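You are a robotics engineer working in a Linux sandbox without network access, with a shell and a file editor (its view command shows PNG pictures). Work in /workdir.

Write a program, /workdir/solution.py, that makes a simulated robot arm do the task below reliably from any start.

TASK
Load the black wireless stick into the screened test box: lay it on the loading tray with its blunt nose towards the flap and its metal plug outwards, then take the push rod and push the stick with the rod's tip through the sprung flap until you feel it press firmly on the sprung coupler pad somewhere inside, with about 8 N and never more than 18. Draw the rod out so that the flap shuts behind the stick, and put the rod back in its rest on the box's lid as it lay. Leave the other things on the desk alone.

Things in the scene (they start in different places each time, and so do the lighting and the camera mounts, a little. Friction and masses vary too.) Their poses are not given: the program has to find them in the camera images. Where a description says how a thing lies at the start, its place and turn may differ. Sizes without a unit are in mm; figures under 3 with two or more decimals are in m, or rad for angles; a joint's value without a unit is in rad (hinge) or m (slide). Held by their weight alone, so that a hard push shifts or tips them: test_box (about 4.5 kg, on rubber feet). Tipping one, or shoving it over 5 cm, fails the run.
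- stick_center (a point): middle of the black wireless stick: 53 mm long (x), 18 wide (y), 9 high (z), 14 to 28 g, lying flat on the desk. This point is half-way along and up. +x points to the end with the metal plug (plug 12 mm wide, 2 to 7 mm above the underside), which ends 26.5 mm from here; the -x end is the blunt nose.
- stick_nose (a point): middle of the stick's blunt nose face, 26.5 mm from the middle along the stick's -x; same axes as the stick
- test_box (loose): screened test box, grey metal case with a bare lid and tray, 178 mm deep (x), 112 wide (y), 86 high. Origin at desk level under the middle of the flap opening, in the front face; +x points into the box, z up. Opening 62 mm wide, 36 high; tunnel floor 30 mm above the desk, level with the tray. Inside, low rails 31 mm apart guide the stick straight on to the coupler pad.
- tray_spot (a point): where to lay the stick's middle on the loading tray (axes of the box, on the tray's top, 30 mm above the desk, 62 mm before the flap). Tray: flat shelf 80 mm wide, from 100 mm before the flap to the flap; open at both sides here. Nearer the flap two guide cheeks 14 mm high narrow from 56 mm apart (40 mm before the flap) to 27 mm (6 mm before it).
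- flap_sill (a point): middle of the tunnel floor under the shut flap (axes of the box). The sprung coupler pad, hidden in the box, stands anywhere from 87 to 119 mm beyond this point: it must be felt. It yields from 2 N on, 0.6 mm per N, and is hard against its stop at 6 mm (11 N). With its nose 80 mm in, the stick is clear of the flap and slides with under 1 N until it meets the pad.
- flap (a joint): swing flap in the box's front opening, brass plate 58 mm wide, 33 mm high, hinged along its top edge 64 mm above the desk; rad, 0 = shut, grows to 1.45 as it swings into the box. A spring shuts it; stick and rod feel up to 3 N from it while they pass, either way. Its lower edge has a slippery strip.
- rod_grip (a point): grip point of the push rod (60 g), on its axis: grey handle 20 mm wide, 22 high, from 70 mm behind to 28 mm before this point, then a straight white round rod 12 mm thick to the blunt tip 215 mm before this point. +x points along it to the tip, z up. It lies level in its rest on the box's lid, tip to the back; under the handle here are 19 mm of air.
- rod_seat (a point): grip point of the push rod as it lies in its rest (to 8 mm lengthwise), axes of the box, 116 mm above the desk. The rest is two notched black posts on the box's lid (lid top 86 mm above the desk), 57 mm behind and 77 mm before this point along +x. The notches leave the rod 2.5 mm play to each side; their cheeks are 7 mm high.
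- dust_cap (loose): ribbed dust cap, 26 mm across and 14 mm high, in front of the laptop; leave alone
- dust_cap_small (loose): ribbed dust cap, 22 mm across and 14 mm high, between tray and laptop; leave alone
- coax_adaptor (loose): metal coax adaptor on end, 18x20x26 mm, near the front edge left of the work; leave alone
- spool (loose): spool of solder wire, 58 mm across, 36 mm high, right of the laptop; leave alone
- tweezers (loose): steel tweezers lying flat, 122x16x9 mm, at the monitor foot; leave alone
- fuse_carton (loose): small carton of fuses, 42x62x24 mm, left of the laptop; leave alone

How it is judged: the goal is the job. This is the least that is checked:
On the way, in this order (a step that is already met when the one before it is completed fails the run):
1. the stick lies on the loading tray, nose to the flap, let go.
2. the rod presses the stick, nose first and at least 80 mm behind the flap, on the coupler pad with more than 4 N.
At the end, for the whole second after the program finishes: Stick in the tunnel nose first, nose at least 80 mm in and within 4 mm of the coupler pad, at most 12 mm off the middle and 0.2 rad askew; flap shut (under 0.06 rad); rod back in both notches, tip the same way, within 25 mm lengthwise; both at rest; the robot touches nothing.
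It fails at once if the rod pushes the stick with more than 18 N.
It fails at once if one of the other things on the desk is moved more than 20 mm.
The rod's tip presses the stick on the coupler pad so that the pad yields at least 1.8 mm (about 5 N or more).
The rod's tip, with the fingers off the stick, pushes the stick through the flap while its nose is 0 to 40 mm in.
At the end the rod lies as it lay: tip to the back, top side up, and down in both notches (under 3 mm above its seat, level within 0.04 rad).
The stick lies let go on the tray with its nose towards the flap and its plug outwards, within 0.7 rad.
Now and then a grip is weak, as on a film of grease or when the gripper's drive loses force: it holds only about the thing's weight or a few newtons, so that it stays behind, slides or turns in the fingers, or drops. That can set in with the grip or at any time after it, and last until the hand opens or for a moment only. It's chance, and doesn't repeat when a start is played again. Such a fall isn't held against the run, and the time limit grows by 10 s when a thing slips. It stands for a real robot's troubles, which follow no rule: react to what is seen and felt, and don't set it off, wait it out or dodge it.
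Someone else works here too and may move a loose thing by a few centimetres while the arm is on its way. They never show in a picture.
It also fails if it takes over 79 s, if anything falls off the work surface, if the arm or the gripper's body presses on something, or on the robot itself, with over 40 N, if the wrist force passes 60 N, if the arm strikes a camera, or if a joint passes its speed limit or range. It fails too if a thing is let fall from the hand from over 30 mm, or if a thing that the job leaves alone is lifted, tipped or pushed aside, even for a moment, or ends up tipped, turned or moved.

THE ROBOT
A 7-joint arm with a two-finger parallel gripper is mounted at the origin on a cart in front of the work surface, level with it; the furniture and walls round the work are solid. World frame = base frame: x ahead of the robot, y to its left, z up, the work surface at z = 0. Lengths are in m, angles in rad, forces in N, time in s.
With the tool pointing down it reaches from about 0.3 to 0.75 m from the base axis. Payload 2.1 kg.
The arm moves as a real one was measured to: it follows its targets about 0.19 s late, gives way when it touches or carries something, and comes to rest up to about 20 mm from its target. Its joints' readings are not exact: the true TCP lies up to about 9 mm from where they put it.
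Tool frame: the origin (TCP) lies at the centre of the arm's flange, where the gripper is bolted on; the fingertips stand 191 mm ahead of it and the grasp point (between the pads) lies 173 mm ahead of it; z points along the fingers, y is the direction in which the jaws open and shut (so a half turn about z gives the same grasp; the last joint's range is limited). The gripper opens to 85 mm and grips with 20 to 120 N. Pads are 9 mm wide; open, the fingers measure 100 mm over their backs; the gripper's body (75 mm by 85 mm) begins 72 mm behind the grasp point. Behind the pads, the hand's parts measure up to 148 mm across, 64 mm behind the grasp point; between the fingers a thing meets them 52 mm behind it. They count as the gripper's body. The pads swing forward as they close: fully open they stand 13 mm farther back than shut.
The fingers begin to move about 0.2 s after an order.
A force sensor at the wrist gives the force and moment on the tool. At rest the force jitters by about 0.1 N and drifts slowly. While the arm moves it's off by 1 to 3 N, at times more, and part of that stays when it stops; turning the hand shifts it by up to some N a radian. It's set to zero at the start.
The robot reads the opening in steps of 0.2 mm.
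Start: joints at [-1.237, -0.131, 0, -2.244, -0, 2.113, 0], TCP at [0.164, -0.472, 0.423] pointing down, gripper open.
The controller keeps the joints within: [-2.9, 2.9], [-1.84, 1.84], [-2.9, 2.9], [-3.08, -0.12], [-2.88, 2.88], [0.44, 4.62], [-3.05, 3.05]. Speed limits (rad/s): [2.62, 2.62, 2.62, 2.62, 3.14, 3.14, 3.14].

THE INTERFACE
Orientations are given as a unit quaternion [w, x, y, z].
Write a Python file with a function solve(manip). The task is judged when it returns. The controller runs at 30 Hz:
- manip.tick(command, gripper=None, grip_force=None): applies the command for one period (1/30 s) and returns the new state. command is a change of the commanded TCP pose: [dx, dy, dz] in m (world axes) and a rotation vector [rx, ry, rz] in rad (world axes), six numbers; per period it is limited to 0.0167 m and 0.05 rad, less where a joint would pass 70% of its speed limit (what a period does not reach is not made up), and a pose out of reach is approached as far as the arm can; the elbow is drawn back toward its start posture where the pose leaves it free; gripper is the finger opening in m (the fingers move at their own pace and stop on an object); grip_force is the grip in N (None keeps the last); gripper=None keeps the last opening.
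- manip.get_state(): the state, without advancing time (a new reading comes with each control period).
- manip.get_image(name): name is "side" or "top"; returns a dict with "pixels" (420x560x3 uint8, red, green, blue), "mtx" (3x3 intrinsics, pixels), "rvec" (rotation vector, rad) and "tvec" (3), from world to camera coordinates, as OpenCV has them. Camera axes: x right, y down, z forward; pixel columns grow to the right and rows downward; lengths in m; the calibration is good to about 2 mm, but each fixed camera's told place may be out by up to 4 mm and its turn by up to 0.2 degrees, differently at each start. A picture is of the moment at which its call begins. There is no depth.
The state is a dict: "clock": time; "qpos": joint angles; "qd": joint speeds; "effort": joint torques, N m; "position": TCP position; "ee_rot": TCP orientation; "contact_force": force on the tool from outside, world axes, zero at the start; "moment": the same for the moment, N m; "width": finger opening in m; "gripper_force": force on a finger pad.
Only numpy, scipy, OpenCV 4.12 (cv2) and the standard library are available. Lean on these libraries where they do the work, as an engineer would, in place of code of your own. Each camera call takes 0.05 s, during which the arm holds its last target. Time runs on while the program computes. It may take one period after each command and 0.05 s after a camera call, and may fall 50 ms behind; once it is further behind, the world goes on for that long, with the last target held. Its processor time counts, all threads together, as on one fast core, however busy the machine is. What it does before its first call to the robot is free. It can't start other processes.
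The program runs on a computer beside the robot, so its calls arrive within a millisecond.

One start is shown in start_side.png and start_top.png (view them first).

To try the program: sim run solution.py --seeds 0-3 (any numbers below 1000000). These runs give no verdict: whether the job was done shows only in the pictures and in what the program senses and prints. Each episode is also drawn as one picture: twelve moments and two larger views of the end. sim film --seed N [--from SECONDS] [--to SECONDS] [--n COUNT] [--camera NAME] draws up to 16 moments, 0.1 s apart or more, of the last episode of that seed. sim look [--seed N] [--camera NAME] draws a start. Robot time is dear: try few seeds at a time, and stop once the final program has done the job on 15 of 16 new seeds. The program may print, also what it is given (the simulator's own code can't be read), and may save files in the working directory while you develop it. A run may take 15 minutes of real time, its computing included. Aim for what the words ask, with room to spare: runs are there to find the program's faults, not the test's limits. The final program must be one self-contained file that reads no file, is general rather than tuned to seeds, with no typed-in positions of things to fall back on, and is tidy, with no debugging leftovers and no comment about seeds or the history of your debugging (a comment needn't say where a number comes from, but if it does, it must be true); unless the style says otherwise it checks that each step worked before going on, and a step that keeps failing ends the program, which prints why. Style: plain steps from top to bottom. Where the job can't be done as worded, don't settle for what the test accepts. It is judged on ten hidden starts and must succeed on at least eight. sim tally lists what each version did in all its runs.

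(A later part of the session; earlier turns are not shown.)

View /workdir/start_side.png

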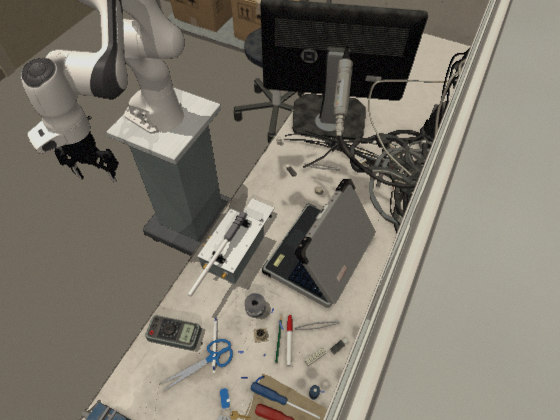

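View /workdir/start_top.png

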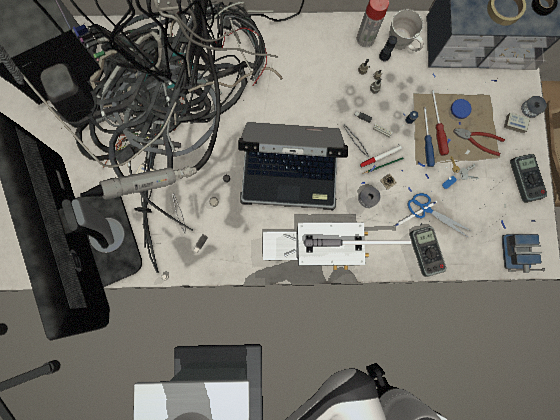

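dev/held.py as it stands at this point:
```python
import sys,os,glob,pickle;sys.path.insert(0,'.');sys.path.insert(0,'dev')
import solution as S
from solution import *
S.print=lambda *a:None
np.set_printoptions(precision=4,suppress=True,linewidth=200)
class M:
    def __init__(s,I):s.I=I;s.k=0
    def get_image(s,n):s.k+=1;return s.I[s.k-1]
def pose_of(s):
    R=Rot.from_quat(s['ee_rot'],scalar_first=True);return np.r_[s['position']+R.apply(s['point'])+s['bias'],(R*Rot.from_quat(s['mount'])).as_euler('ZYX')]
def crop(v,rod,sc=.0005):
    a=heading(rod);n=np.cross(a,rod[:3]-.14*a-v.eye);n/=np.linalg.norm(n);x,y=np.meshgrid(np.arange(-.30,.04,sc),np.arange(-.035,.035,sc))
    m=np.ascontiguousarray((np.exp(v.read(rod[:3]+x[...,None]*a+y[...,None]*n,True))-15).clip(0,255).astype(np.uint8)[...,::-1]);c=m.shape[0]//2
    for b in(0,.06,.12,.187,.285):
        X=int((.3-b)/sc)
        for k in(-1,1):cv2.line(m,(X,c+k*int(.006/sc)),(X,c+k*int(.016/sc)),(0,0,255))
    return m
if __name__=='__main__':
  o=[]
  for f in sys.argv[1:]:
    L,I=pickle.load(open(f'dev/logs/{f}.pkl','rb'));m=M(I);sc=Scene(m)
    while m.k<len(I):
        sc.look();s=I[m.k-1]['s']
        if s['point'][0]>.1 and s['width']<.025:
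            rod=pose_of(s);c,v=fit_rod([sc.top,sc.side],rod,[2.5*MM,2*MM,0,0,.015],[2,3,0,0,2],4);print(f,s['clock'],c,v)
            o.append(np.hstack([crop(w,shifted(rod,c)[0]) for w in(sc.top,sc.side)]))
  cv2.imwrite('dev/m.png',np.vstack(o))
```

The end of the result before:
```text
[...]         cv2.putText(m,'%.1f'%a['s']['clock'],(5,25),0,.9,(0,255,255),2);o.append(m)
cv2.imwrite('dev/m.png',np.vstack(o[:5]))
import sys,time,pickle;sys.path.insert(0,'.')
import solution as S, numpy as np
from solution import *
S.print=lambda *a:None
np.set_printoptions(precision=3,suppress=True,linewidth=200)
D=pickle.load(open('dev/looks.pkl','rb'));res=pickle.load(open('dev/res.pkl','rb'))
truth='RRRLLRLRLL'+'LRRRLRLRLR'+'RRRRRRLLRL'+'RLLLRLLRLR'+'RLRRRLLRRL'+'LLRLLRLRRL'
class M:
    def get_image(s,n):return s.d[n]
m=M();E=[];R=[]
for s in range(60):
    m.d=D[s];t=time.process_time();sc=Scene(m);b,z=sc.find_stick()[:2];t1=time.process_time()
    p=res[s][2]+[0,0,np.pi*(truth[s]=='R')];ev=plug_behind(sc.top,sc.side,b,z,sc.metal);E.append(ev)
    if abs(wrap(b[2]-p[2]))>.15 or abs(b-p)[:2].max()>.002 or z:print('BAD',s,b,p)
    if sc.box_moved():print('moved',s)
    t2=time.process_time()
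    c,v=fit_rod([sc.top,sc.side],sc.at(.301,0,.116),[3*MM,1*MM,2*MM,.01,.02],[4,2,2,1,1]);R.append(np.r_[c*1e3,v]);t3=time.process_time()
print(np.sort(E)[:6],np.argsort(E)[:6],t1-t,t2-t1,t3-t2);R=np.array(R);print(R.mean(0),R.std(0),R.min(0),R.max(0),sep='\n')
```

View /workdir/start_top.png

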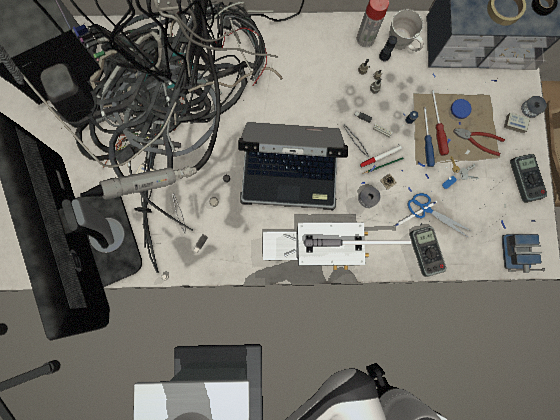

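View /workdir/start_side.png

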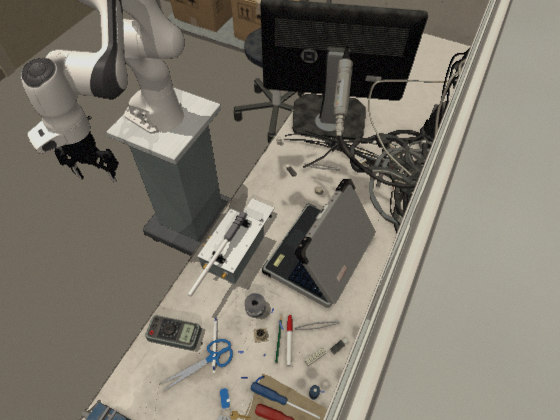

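```bash
cd /workdir && sed -n 196,292p dev/all.txt | cut -c1-260
```

```bash
cd /workdir && cat > dev/r1.py <<'E'
from held import *
D=pickle.load(open('dev/looks.pkl','rb'))
class M2:
    def get_image(s,n):return s.d[n]
m=M2();o=[]
for s in [int(a) for a in sys.argv[1:]]:
    m.d=D[s];sc=Scene(m);seat=sc.at(.301,0,.116)
    c,v=fit_rod([sc.top,sc.side],seat,[3 * MM, 1.5 * MM, 0, 0.015, 0], [7, 6, 0, 4, 0]);print(s,c,v)
    o.append(np.hstack([crop(w,seat) for w in(sc.top,sc.side)]))
cv2.imwrite('dev/m.png',np.vstack(o))
E
PYTHONPATH=dev python3 dev/r1.py 8 0 1 2 20 23 25 9
```

View /workdir/dev/m.png

```text
seed 3: stopped at 79.00 s: out of time (79.0 s, 0.05 s of it while the program computed)
  peaks (forces smoothed over 0.04 s; joint_speed as a share of its limit): {'wrist_N': 12.05, 'joint_speed': 0.46}; upsets: ['stick was moved 25 mm at 1.7 s']
  printed:
    0.0 box [ 0.4771 -0.2441 -1.5003] [-0.0038  0.0004  0.    ]
    0.0 stick [ 0.4634 -0.0031  0.8225] 0.0 0.52334 0.58514017 [-0.2414  0.0033] 2.322842653589796
    2.6 box check [-0.0004  0.      0.0037] 0.15457149 [0.154]
    4.6 hand 0.7193261 [-0.0038  0.0008  0.    ]
    4.6 bias [-0.0038  0.0008 -0.0035]
    7.5 hover 0.44285485 -0.18270105 [ 0.4634 -0.0031  0.      0.8225  0.     -0.    ]
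    7.5 stick: the stick has been moved; looking again
    10.0 box [ 0.4771 -0.2442 -1.4998]
    10.0 stick [0.4504 0.0177 0.8375] 0.0 0.56015694 0.651086 [-0.2632 -0.0081] 2.337342653589796
    11.8 hover 0.44353393 0.48575506 [ 0.4504  0.0177  0.      0.8375 -0.0068  0.0061]
    13.9 desk True [-0.0003  0.0001 -0.0004 -0.0015  0.0007  0.0004]
    14.9 grip 0.015251 40.79465952724604 [-0.3072  0.1661 -0.3911  0.0093 -0.0027  0.0002]
    18.8 box check [-0.0004  0.      0.    ] 0.17212251 [0.1716]
    20.4 laid [ 0.0005 -0.0001  0.0025 -0.      0.0001  0.0022] [-0.0539  0.0004]
    22.9 box [ 0.4771 -0.2441 -1.5008]
    22.9 stick [ 0.4732 -0.1948  1.615 ] 0.03 0.5088051 -0.10219917 [-0.0494 -0.0004] 3.1158426535897963
    22.9 residual -0.0007868249488566419
    22.9 in rest [ 0.0002  0.0005  0.     -0.0019  0.    ] 0.27155754 [0.0006 0.0003]
    24.8 box check [ 0.0011  0.     -0.0075] 0.10319636 [0.1003]
    27.4 at rod [ 0.3058 -0.2297  0.0972 -0.2993 -0.0425  0.0001] 0.20700403893371258
    28.0 grip 0.01661 98.91840482323005 [-0.0986 -0.2353 -0.9227 -0.0281  0.0057  0.0055]
    28.0 held [-0.001  -0.0002 -0.0004 -0.0008  0.0005 -0.001 ]
    31.4 held rod [-0.0009 -0.002   0.      0.     -0.0319] 0.2227832 -0.037500000000000006 [ 0.0015  0.0003  0.      0.     -0.0037] 0.22282234 [ 0.3652 -0.3923 -1.8702 -0.4092 -0.0667  0.0071]
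    34.1 rod: the rod's tip does not feel the tray; trying again
    36.8 grip 0.01661 98.1797913282935 [-0.4047  0.0129  2.7141  0.1457  0.1494  0.0263]
    38.9 held rod [-0.0031 -0.001   0.      0.      0.0131] 0.23057584 0.0 [-0.003   0.0003  0.      0.      0.0075] 0.23057224 [-0.223   0.6318 -1.014  -0.3326 -0.0455  0.0014]
    40.6 tip touch 0.0009397541403230805 [-0.0908  0.0011]
    45.0 drag 3.8368470499878544
    47.8 press 0.09508270200776119 1.9144541176693681
    47.8 rod: the press on the pad does not hold; trying again
    49.5 grip 0.016308 98.74244244972942 [-0.6496  0.3533  4.7745  0.4677  0.3036  0.1157]
    53.5 held rod [-0.0056 -0.0015  0.      0.     -0.0094] 0.20216636 -0.05 [-0.0053 -0.0003  0.      0.      0.0262] 0.19876592 [ 0.1892 -0.0136 -0.3463 -0.3132 -0.063  -0.0005]
    56.2 rod: the rod's tip does not feel the tray; trying again
    58.9 grip 0.01661 98.32535708959767 [-0.3238  0.763   1.7439  0.2325  0.06    0.0099]
    61.0 held rod [-0.0034  0.      0.      0.      0.0075] 0.20605817 -0.012499999999999997 [-0.003   0.0003  0.      0.      0.0112] 0.2053662 [ 0.2269  0.3238 -0.9131 -0.3601 -0.0576  0.0054]
    63.0 tip touch -0.002651542443696274 [-0.0914  0.0004]
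    67.4 drag 4.010311309425235
    70.2 press 0.09580171422200165 1.5153451602043844
    70.2 rod: the press on the pad does not hold; trying again
    72.0 grip 0.016459 98.07801304077657 [-0.1923  1.5926  1.6365  0.5005  0.077   0.1015]
    75.8 held rod [-0.0044  0.      0.      0.     -0.0187] 0.19816323 -0.05 [-0.0045  0.      0.      0.      0.0262] 0.19678593 [ 0.0702  0.5645 -0.4587 -0.3431 -0.0564  0.0023]
    78.8 rod: the rod's tip does not feel the tray; trying again
    /workdir/dev/logs/220410178.pkl
seed 4: stopped at 79.00 s: out of time (79.0 s, 0.47 s of it while the program computed)
  peaks (forces smoothed over 0.04 s; joint_speed as a share of its limit): {'wrist_N': 11.8, 'joint_speed': 0.45}
  printed:
    0.0 box [ 0.5211 -0.2957 -1.6181] [-0.0045  0.0051  0.    ]
    0.0 stick [ 0.5121 -0.0466  0.9325] 0.0 0.52548933 0.63953364 [-0.2483 -0.0208] 2.5505926535897956
    2.7 box check [-0.0004  0.0004  0.0112] 0.13490443 [0.1319]
    4.7 hand 0.5167062 [-0.008   0.0043  0.    ]
    4.7 bias [-0.008   0.0043 -0.0041]
    7.8 hover 0.4090752 0.36246598 [ 0.5121 -0.0466  0.      0.9325  0.     -0.    ]
    9.8 desk True [-0.0001  0.0001 -0.0004  0.0001  0.0001  0.0003]
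    11.0 grip 0.0151 41.094334915056265 [ 0.0035  0.0537 -0.0129  0.0074 -0.0026 -0.0049]
    15.1 box check [-0.0007  0.0004  0.0112] 0.14826119 [0.1435]
    16.7 laid [ 0.0003 -0.0001  0.0028  0.0006 -0.0008  0.0021] [-0.0539  0.0003]
    19.4 box [ 0.5211 -0.2957 -1.6181]
    19.4 stick [ 0.5236 -0.2415  1.5275] 0.03 0.6037856 -0.30916718 [-0.0542 -0.0001] -3.137592653589791
    19.4 residual -0.00038000313246193103
    19.4 in rest [ 0.0053 -0.0001  0.      0.      0.    ] 0.31035382 [-0.0001 -0.0001]
    21.3 box check [-0.0007 -0.0008  0.0112] 0.12741838 [0.1209]
    22.7 at rod [-0.3279  1.1385  0.2415 -0.0339 -0.0125 -0.0022] 0.03653714038254749
    23.3 grip 0.01661 99.17717421969428 [-0.1963  0.1009  1.2558  0.0251 -0.009  -0.0369]
    23.3 held [ 0.0001 -0.0002 -0.0003  0.0012 -0.0003 -0.    ]
    26.8 held rod [-0.0063 -0.0033  0.      0.     -0.0544] 0.23705278 -0.08750000000000001 [-0.006  -0.0003  0.      0.      0.0262] 0.23585607 [-0.1619  1.2568 -1.1571 -0.101  -0.0347 -0.0026]
    28.5 tip touch 0.0026864227934468646 [-0.0936  0.0032]
    32.6 drag 3.533437348208329
    36.6 press 0.11042852059232676 1.219459425893504
    36.6 rod: the press on the pad does not hold; trying again
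    38.3 grip 0.01661 101.71856902172294 [-1.5164  1.0365  3.6183  0.4898  0.3714  0.0646]
    42.5 held rod [-0.0059 -0.0015  0.      0.     -0.0544] 0.23868647 -0.07500000000000001 [-0.006   0.0005  0.      0.      0.0262] 0.23894909 [-0.4213  2.0262 -0.5885 -0.1243 -0.0178 -0.0025]
    43.9 tip touch 0.007184782792658308 [-0.0932  0.0009]
    48.0 drag 3.4199969337569955
    52.1 press 0.11061816501752526 0.9839257333650098
    52.1 rod: the press on the pad does not hold; trying again
    53.8 grip 0.016157 100.05074165892438 [-0.9971  1.1887  1.653   0.3965  0.2529  0.0385]
    58.0 held rod [-0.0072 -0.001   0.      0.     -0.0375] 0.24294792 -0.07500000000000001 [-0.0083 -0.0003  0.      0.      0.0262] 0.24461313 [ 0.0705  1.1345 -0.7777 -0.1582 -0.0181 -0.0036]
    59.4 tip touch 0.005708431746624366 [-0.0931  0.0007]
    63.5 drag 2.8162469276576934
    67.7 press 0.11132075772670752 0.8871396068387858
    67.7 rod: the press on the pad does not hold; trying again
    69.4 grip 0.013288000000000001 99.82988444622606 [-2.1792  1.3171  3.3159  0.4895  0.4407  0.0344]
    69.4 rod: the fingers closed to 13 mm; trying again
    72.4 box [ 0.5211 -0.2956 -1.6183]
    72.4 in rest [ 0.0131 -0.0018  0.     -0.0319  0.    ] 0.032466777 [ 0.0004 -0.0038]
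    72.4 found rod 0.18650758 [-0.0049  0.0013] 0.0406429400509593 -0.0022039455950650932 0.03138005899753966
    74.9 box check [-0.0008  0.0004  0.0112] 0.16026378 [0.1545]
    76.3 at rod [-0.2214  0.9002  0.3115 -0.0729 -0.0195 -0.0076] 0.036686263242579856
    76.9 grip 0.014949 101.12376361736096 [-0.8835  0.2805  3.8088  0.0886  0.2044  0.0508]
    76.9 held [ 0.0007  0.0003 -0.0002  0.0024 -0.0003  0.0008]
    /workdir/dev/logs/220412405.pkl
seed 3 drawn, picture: /workdir/pics/film_14_3.png
seed 4 drawn, picture: /workdir/pics/film_14_4.png
2 run
```

```text
Traceback (most recent call last):
  File "/workdir/dev/r1.py", line 1, in <module>
    from held import *
  File "/workdir/dev/held.py", line 2, in <module>
    import solution as S
  File "/workdir/solution.py", line 9, in <module>
    import cv2
ModuleNotFoundError: No module named 'cv2'
```

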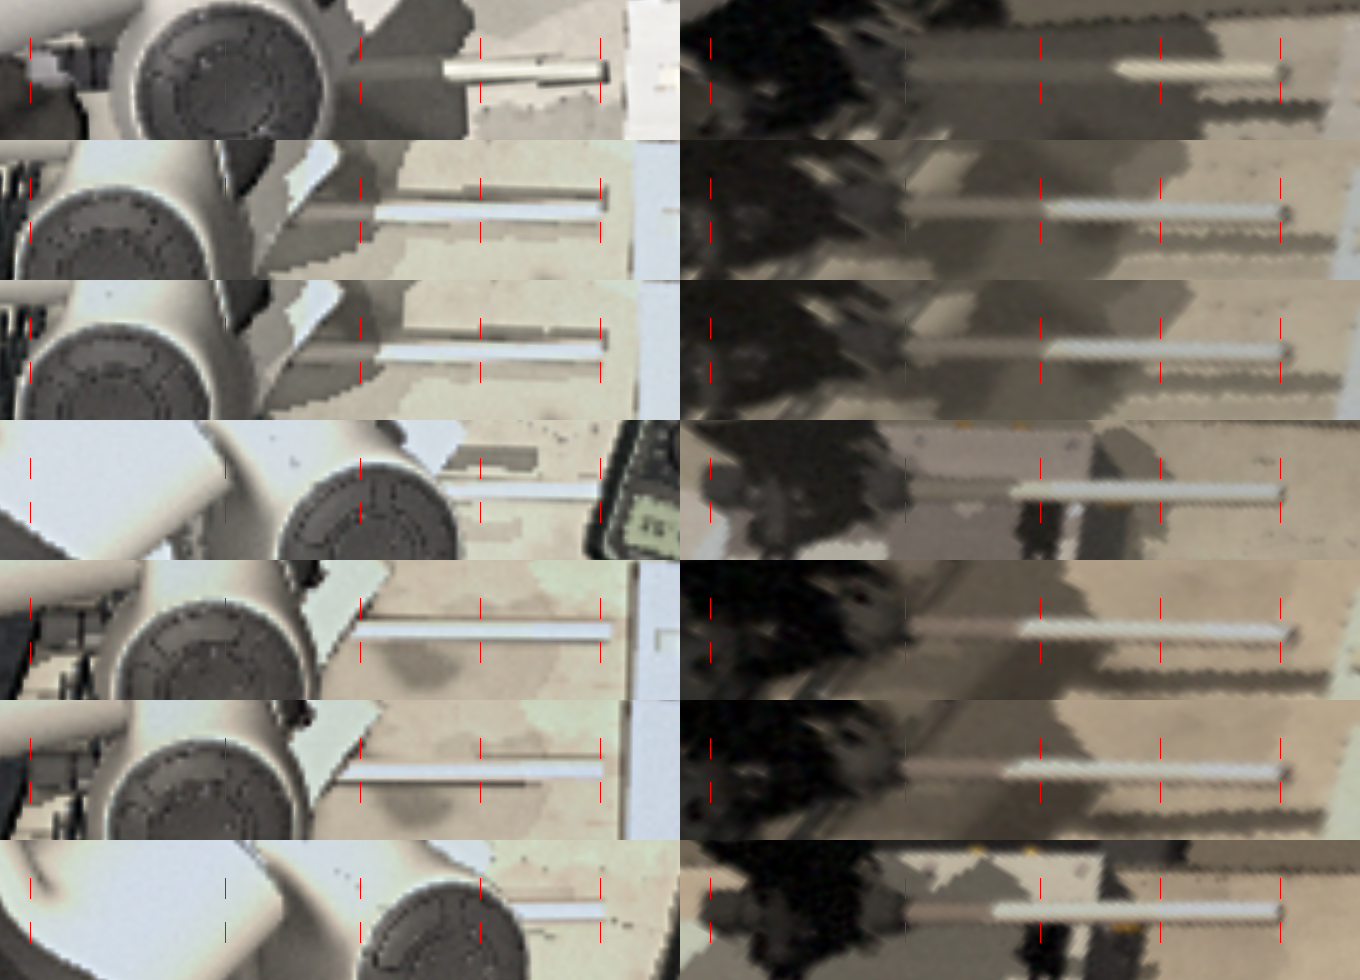

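```bash
cd /workdir && python3 dev/r1.py 8 0 1 2 20 23 25 9; cat > dev/diff.py <<'E'
from held import *
o=[]
for f in sys.argv[1:]:
    L,I=pickle.load(open(f'dev/logs/{f}.pkl','rb'))
    T=[i for i in I if i['name']=='top'];print([round(t['s']['clock'],1) for t in T])
    ims=[T[0]]+[t for t in T[1:] if abs(t['s']['position'][0]-.315)<.02][-2:]
    o.append(np.hstack([cv2.resize(t['pixels'][160:300,130:330,::-1],None,fx=3,fy=3,interpolation=cv2.INTER_CUBIC) for t in ims+[T[-1]]][:3]))
cv2.imwrite('dev/m2.png',np.vstack(o))
E
python3 dev/diff.py 220410178 220412405
```

View /workdir/dev/m.png

View /workdir/dev/m2.png

```text
8 [ 0.0053  0.0003  0.     -0.0056  0.    ] 0.2644488
0 [ 0.006   0.0005  0.     -0.0047  0.    ] 0.34998363
1 [ 0.0041 -0.0006  0.      0.0056  0.    ] 0.30347836
2 [ 0.0036  0.0005  0.     -0.0037  0.    ] 0.42420536
20 [-0.0064 -0.0002  0.     -0.0028  0.    ] 0.33443937
23 [0.0064 0.0003 0.     0.0037 0.    ] 0.4218045
25 [-0.0041  0.0007  0.      0.0037  0.    ] 0.35372663
9 [0.0066 0.0001 0.     0.0009 0.    ] 0.34878856
[0.0, 2.6, 4.6, 7.5, 10.0, 11.8, 18.8, 22.9, 24.8, 31.4, 38.9, 53.5, 61.0, 75.8]
[0.0, 2.7, 4.7, 7.8, 15.1, 19.4, 21.3, 26.8, 42.5, 58.0, 72.4, 74.9]
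```

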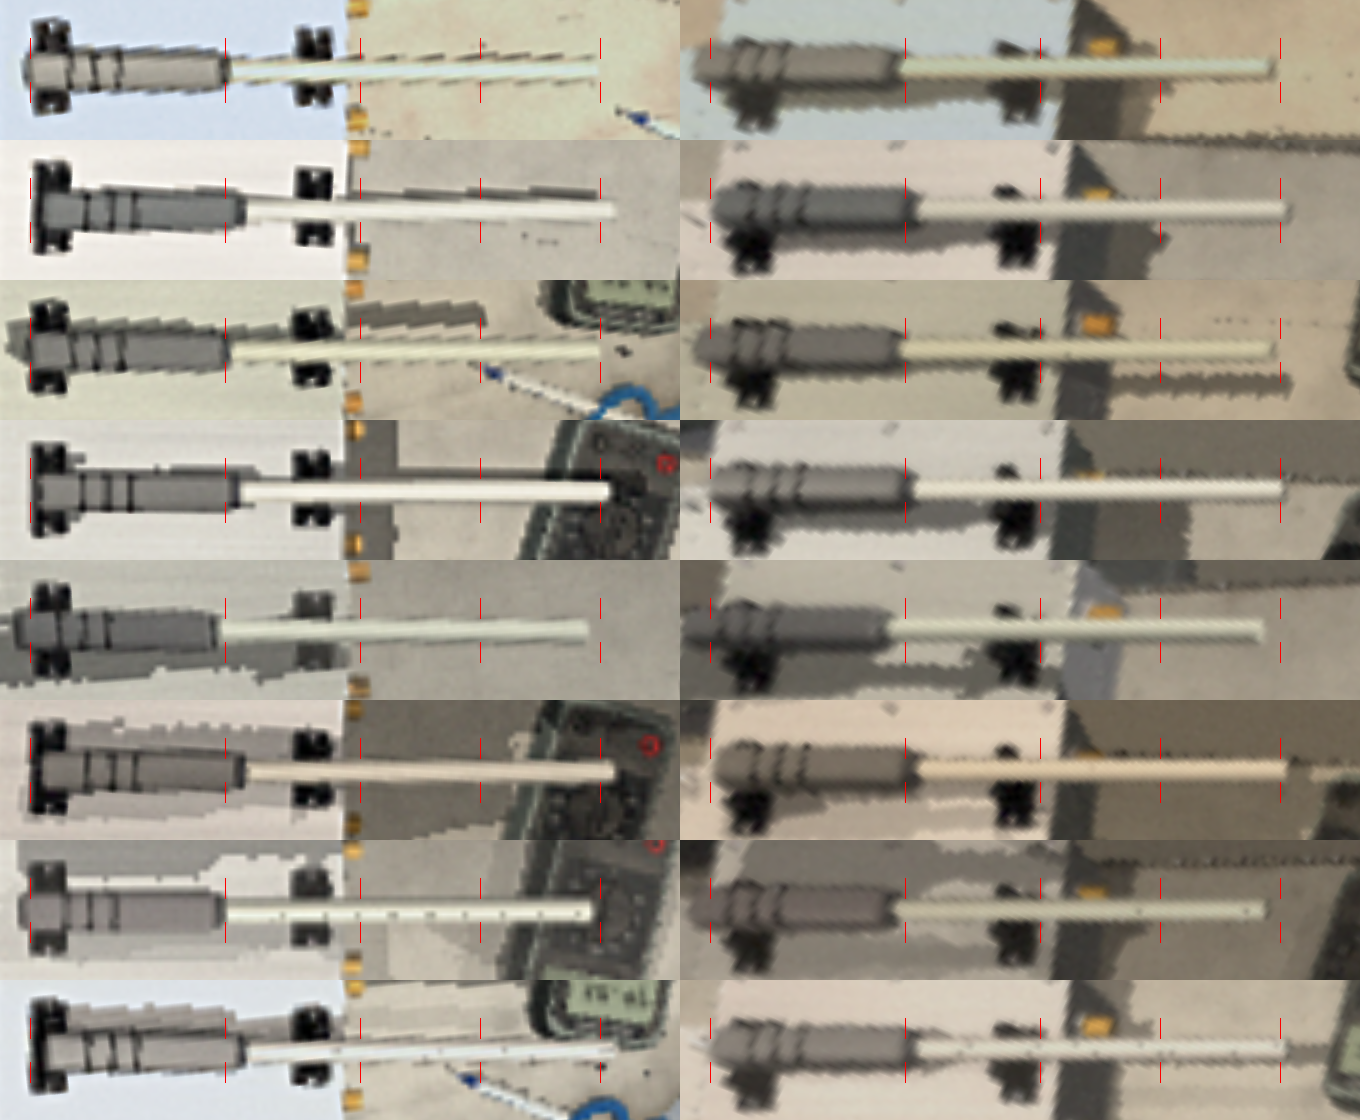

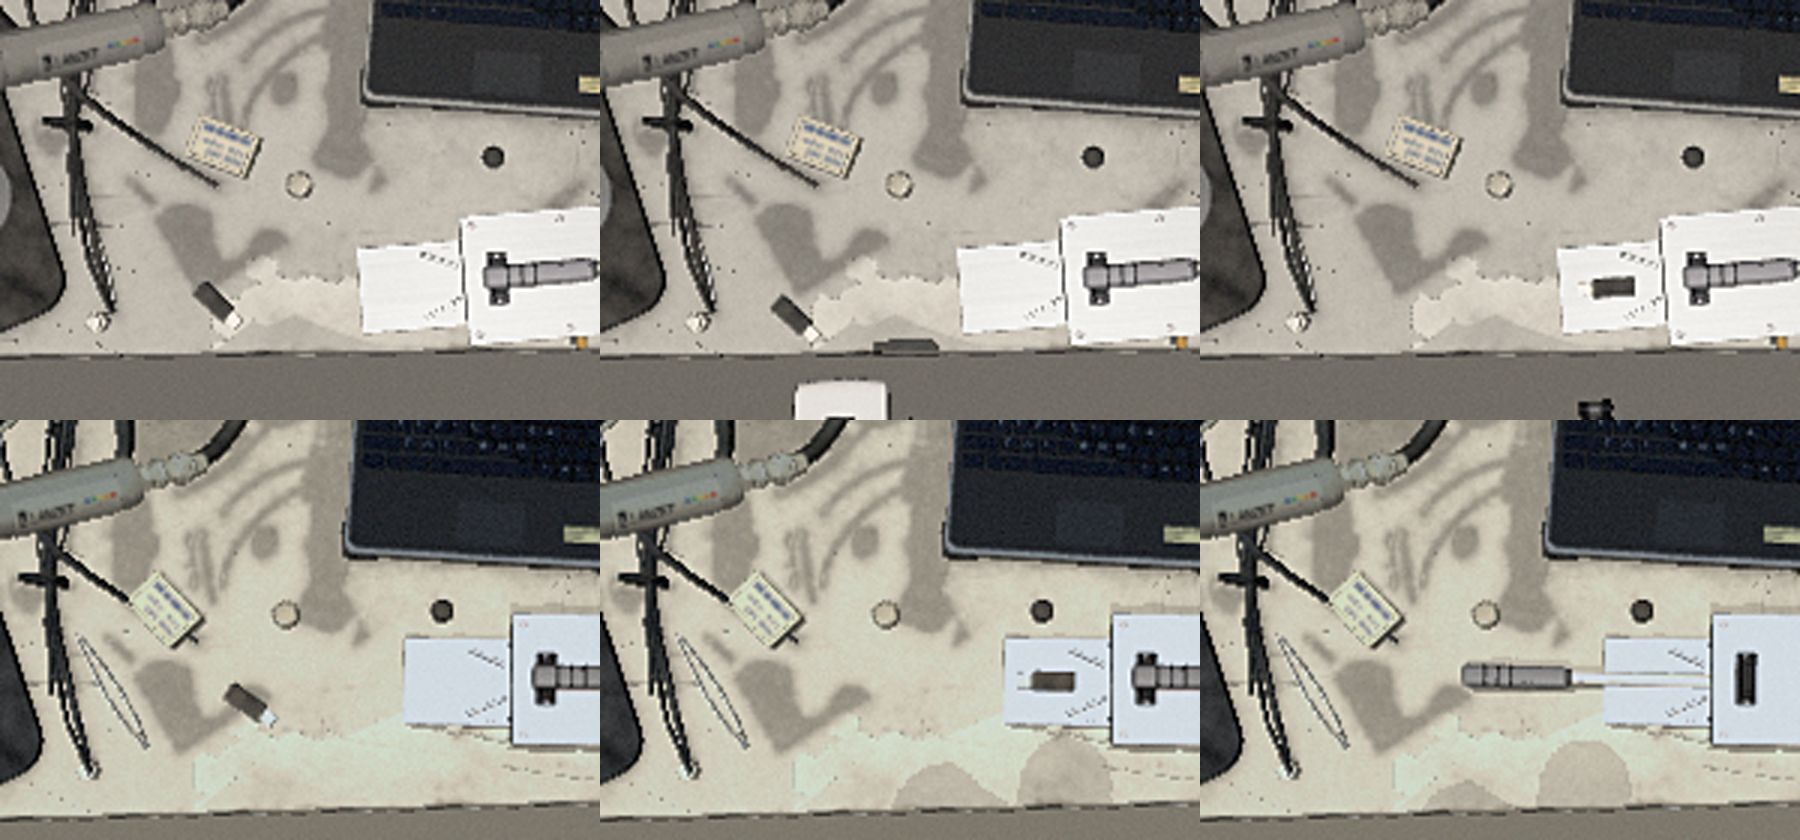

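```bash
cd /workdir && sim film --seed 3 --from 33 --to 60 --n 12 --camera top; cat > dev/heat.py <<'E'
from held import *
D=pickle.load(open('dev/looks.pkl','rb'))
class M2:
    def get_image(s,n):return s.d[n]
m=M2();o=[]
for s in range(60):
    m.d=D[s];sc=Scene(m)
    x,y=np.meshgrid(np.arange(-.44,-.0,.0016),np.arange(.12,-.12,-.0016))
    P=place(sc.box,np.c_[x.ravel(),y.ravel(),0*x.ravel()])[0].reshape(*x.shape,3)
    im=np.ascontiguousarray((np.exp(sc.top.read(P,True))-15).clip(0,255).astype(np.uint8)[...,::-1])
    cv2.rectangle(im,(int((.44-.355)/.0016),int((.12-.022-.012)/.0016)),(int((.44-.255)/.0016),int((.12-.022+.012)/.0016)),(0,0,255))
    cv2.putText(im,str(s),(2,14),0,.5,(0,255,255),1);o.append(im)
cv2.imwrite('dev/m.png',np.vstack([np.hstack(o[i:i+6]) for i in range(0,60,6)]))
E
python3 dev/heat.py
```

View /workdir/dev/m.png

```text
picture: /workdir/pics/part_0_3.png
```

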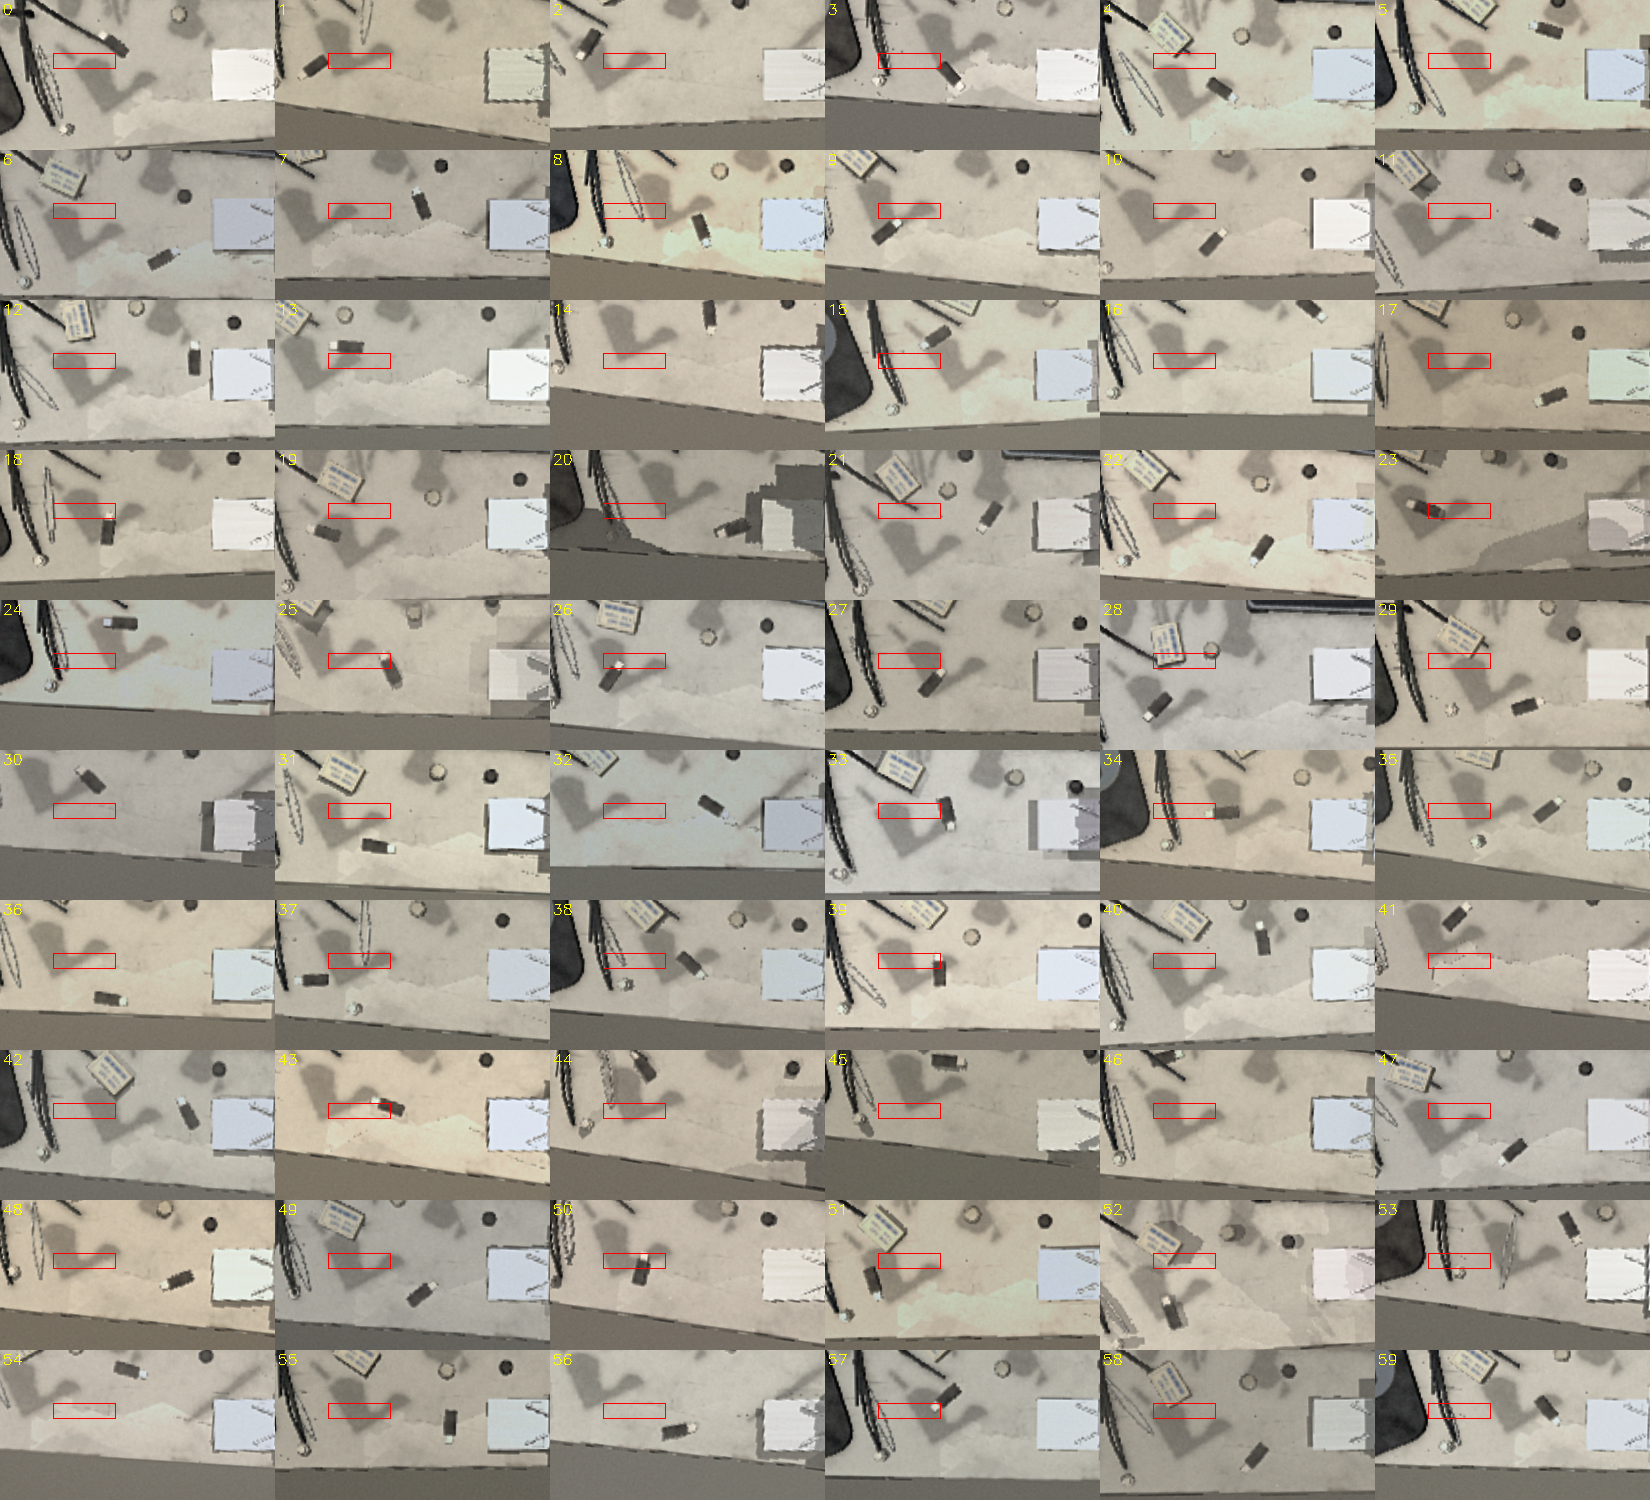

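View /workdir/pics/part_0_3.png

```bash
cd /workdir && cat > dev/r2.py <<'E'
from held import *
D=pickle.load(open('dev/looks.pkl','rb'))
class M2:
    def get_image(s,n):return s.d[n]
m=M2();o=[];R=[]
def along(top,rod,reach):
    slides=np.arange(-reach,reach,0.5*MM)
    def band(backs,z):
        pts=place([*rod[:2],rod[3]],grid([0],[-3*MM,0,3*MM],[rod[2]+z*MM]))[0]
        return top.read(pts+(slides[:,None]-np.array(backs)*MM)[...,None,None]*heading(rod)).mean(-1)
    neck=band([175,179,183],6).min(-1)-band([190.5],9)[:,0]
    gro=band([236.5,248,260,272],11).mean(-1)-band([242.5,254,266],11).mean(-1)
    v=neck+1.5*gro;k=v.argmax();far=abs(slides-slides[k])>.005
    return slides[k],v[k],v[far].max(),neck[k],gro[k]
for s in range(60):
    m.d=D[s];sc=Scene(m);seat=sc.at(.301,0,.116)
    a=along(sc.top,seat,.11)
    r=shifted(seat,[a[0],0,0,0,0])[0]
    c,v=fit_rod([sc.top,sc.side],r,[0, 1.5 * MM, 2.5*MM, 0.015, 0.025], [0, 3, 3, 2, 3],4)
    R.append(np.r_[a,(c[1]+c[3]*np.array([-.07,.064]))*1e3,(c[2]-c[4]*np.array([-.07,.064]))*1e3,v])
R=np.array(R);print(np.sort(R[:,0])*1e3);print(R.mean(0),R.std(0),R.min(0),R.max(0),sep='\n');print(np.sort(R[:,1]-R[:,2]))
for f in sorted(glob.glob('dev/logs/220*.pkl')):
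    L,I=pickle.load(open(f,'rb'));m=M(I);sc=Scene(m)
    while m.k<len(I):
        sc.look();s=I[m.k-1]['s']
        if abs(s['position'][0]-.315)<.02:
            sc.box=find_box(sc.top);seat=sc.at(.301,0,.116);a=along(sc.top,seat,.11);r=shifted(seat,[a[0],0,0,0,0])[0]
            c,v=fit_rod([sc.top,sc.side],r,[0, 1.5 * MM, 2.5*MM, 0.015, 0.025], [0, 3, 3, 2, 3],4)
            print(f,round(s['clock'],1),np.r_[a,(c[1]+c[3]*np.array([-.07,.064]))*1e3,(c[2]-c[4]*np.array([-.07,.064]))*1e3,v])
E
python3 dev/r2.py
```

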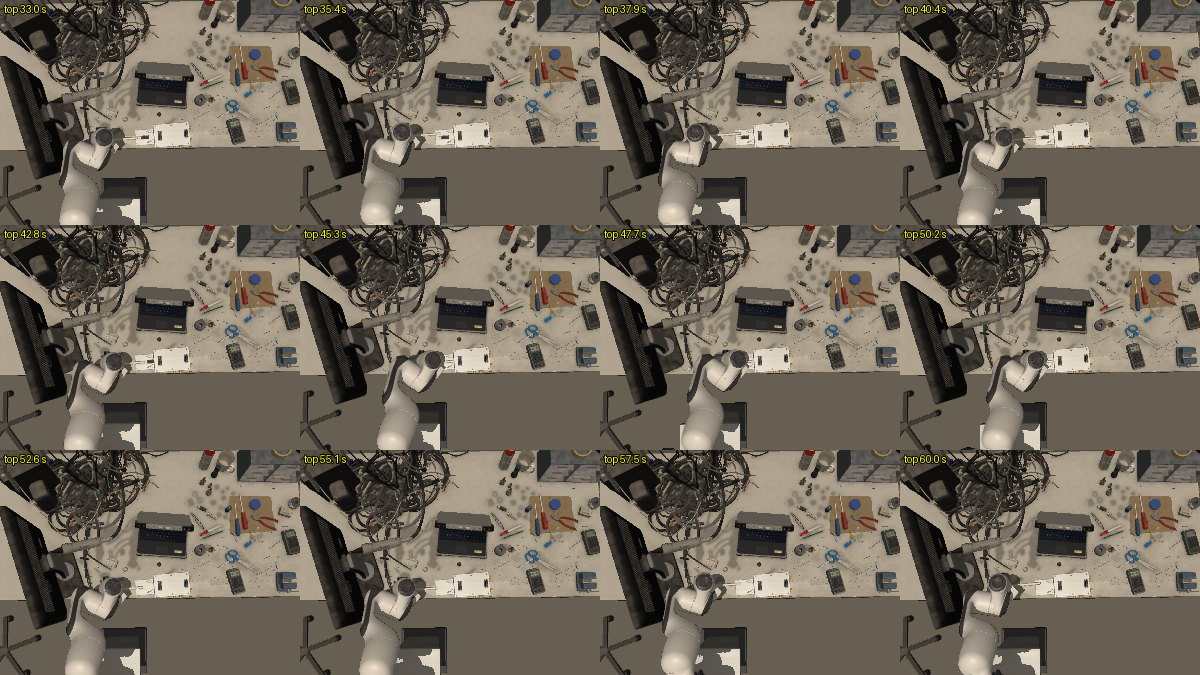

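```text
[-91.5 -91.  -90.5 -89.5  -6.   -5.5  -5.5  -5.5  -5.   -4.5  -4.5  -4.   -3.   -3.   -3.   -3.   -3.   -2.5  -2.   -2.   -1.5  -1.5  -0.5   0.    0.5   0.5   0.5   1.    1.    1.    1.5   1.5   2.
   2.    2.5   3.    3.    3.5   3.5   4.5   5.    5.    6.    6.    6.5   6.5   7.    7.    7.5   8.    8.    8.5   8.5   8.5   9.    9.5  10.   10.   10.   10.5]
[-0.004   1.5876  0.8611  0.9911  0.3976  0.1313  0.215  -2.674  -0.2173  0.3228]
[0.0236 0.1736 0.3469 0.2509 0.1211 1.0738 0.4967 7.3889 2.5822 0.0518]
[ -0.0915   1.2076   0.3787   0.7316  -0.0066  -2.2313  -0.6825 -16.0312  -4.2125   0.1721]
[ 0.0105  2.009   1.7217  2.012   0.5366  2.6063  1.6575 14.2812  5.775   0.4308]
[0.0131 0.0305 0.0848 0.1621 0.2702 0.3249 0.3284 0.3524 0.3628 0.4166 0.4191 0.4755 0.4775 0.5059 0.5342 0.5369 0.5483 0.5744 0.5813 0.6019 0.6111 0.6192 0.6592 0.6602 0.6668 0.7023 0.7187 0.7244
 0.7257 0.7333 0.7402 0.7646 0.784  0.8014 0.8133 0.8365 0.8409 0.8426 0.8615 0.863  0.9052 0.9268 0.9386 0.9456 0.9661 0.9685 0.9687 0.9758 0.9776 1.0283 1.0679 1.0986 1.1073 1.1115 1.1219 1.1281
 1.1738 1.1829 1.1964 1.2254]
dev/logs/220410178.pkl 10.0 [ 0.001   1.7046  0.886   0.9261  0.519   0.5625  0.5625 -3.5938  2.6875  0.3279]
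dev/logs/220410178.pkl 22.9 [ 0.0015  1.6719  0.8498  0.9764  0.4637  0.4313  0.6825 -3.8125  2.8875  0.3249]
dev/logs/220412405.pkl 19.4 [ 0.001   1.6217  0.8449  1.0373  0.3896 -0.1875 -0.1875 -1.5625 -1.5625  0.2949]
dev/logs/220412405.pkl 72.4 [-0.0795  1.993   1.5906  1.9745  0.0123 -0.075   0.4275 -5.1563  5.3125  0.008 ]
dev/logs/220690577.pkl 16.5 [ 0.0005  1.6904  0.922   1.1292  0.3742  0.1688  0.9225 -8.7188 -1.6     0.3095]
dev/logs/220690577.pkl 46.0 [ 0.      1.6642  0.6779  1.0366  0.4184 -0.3563 -1.11   -7.9688 -1.6875  0.3046]
dev/logs/220693151.pkl 19.6 [ 0.001   1.611   0.8338  1.0387  0.3815 -0.3188 -0.0675 -1.3438 -1.7625  0.2968]
dev/logs/220693151.pkl 47.2 [-0.0895  1.8137  1.7448  1.8157 -0.0013  4.6875  2.175  15.1563  4.6875  0.1793]
dev/logs/220920220.pkl 9.8 [  0.001    1.6531   0.5352   0.9697   0.4556   0.1313  -0.12   -12.75    -2.7      0.2738]
dev/logs/220920220.pkl 22.0 [  0.0005   1.631    0.749    0.9163   0.4764   0.3188   0.0675 -11.1562  -2.3625   0.2788]
dev/logs/220960114.pkl 20.8 [ 0.005   1.3626  0.7639  0.7452  0.4115 -0.225   1.2825  7.5625  0.8625  0.2864]
dev/logs/220960114.pkl 49.2 [  0.005    1.2616   0.7856   0.6225   0.4261   1.5      1.5    -10.5625  -0.5125   0.2765]
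dev/logs/220960924.pkl 17.6 [ 0.008   1.7014  1.6814  1.0096  0.4612 -0.1875 -0.1875 -0.4375  0.4     0.3958]
dev/logs/220960924.pkl 44.9 [-0.0935  1.7899  1.6796  1.7941 -0.0028  3.4875  1.4775  9.8438  3.5625  0.1939]
dev/logs/220975733.pkl 9.5 [-0.091   2.133   1.6611  2.1293  0.0025  0.75    0.75   -7.0938 -2.4875  0.1847]
dev/logs/220975733.pkl 24.9 [-0.091   2.0765  1.7008  1.8705  0.1373 -2.2313 -0.4725 13.625   6.0875  0.1827]
dev/logs/220975733.pkl 53.5 [ 0.0055  1.5992  0.9715  0.8169  0.5215  1.05    1.5525 -8.375  -2.5125  0.3113]
```

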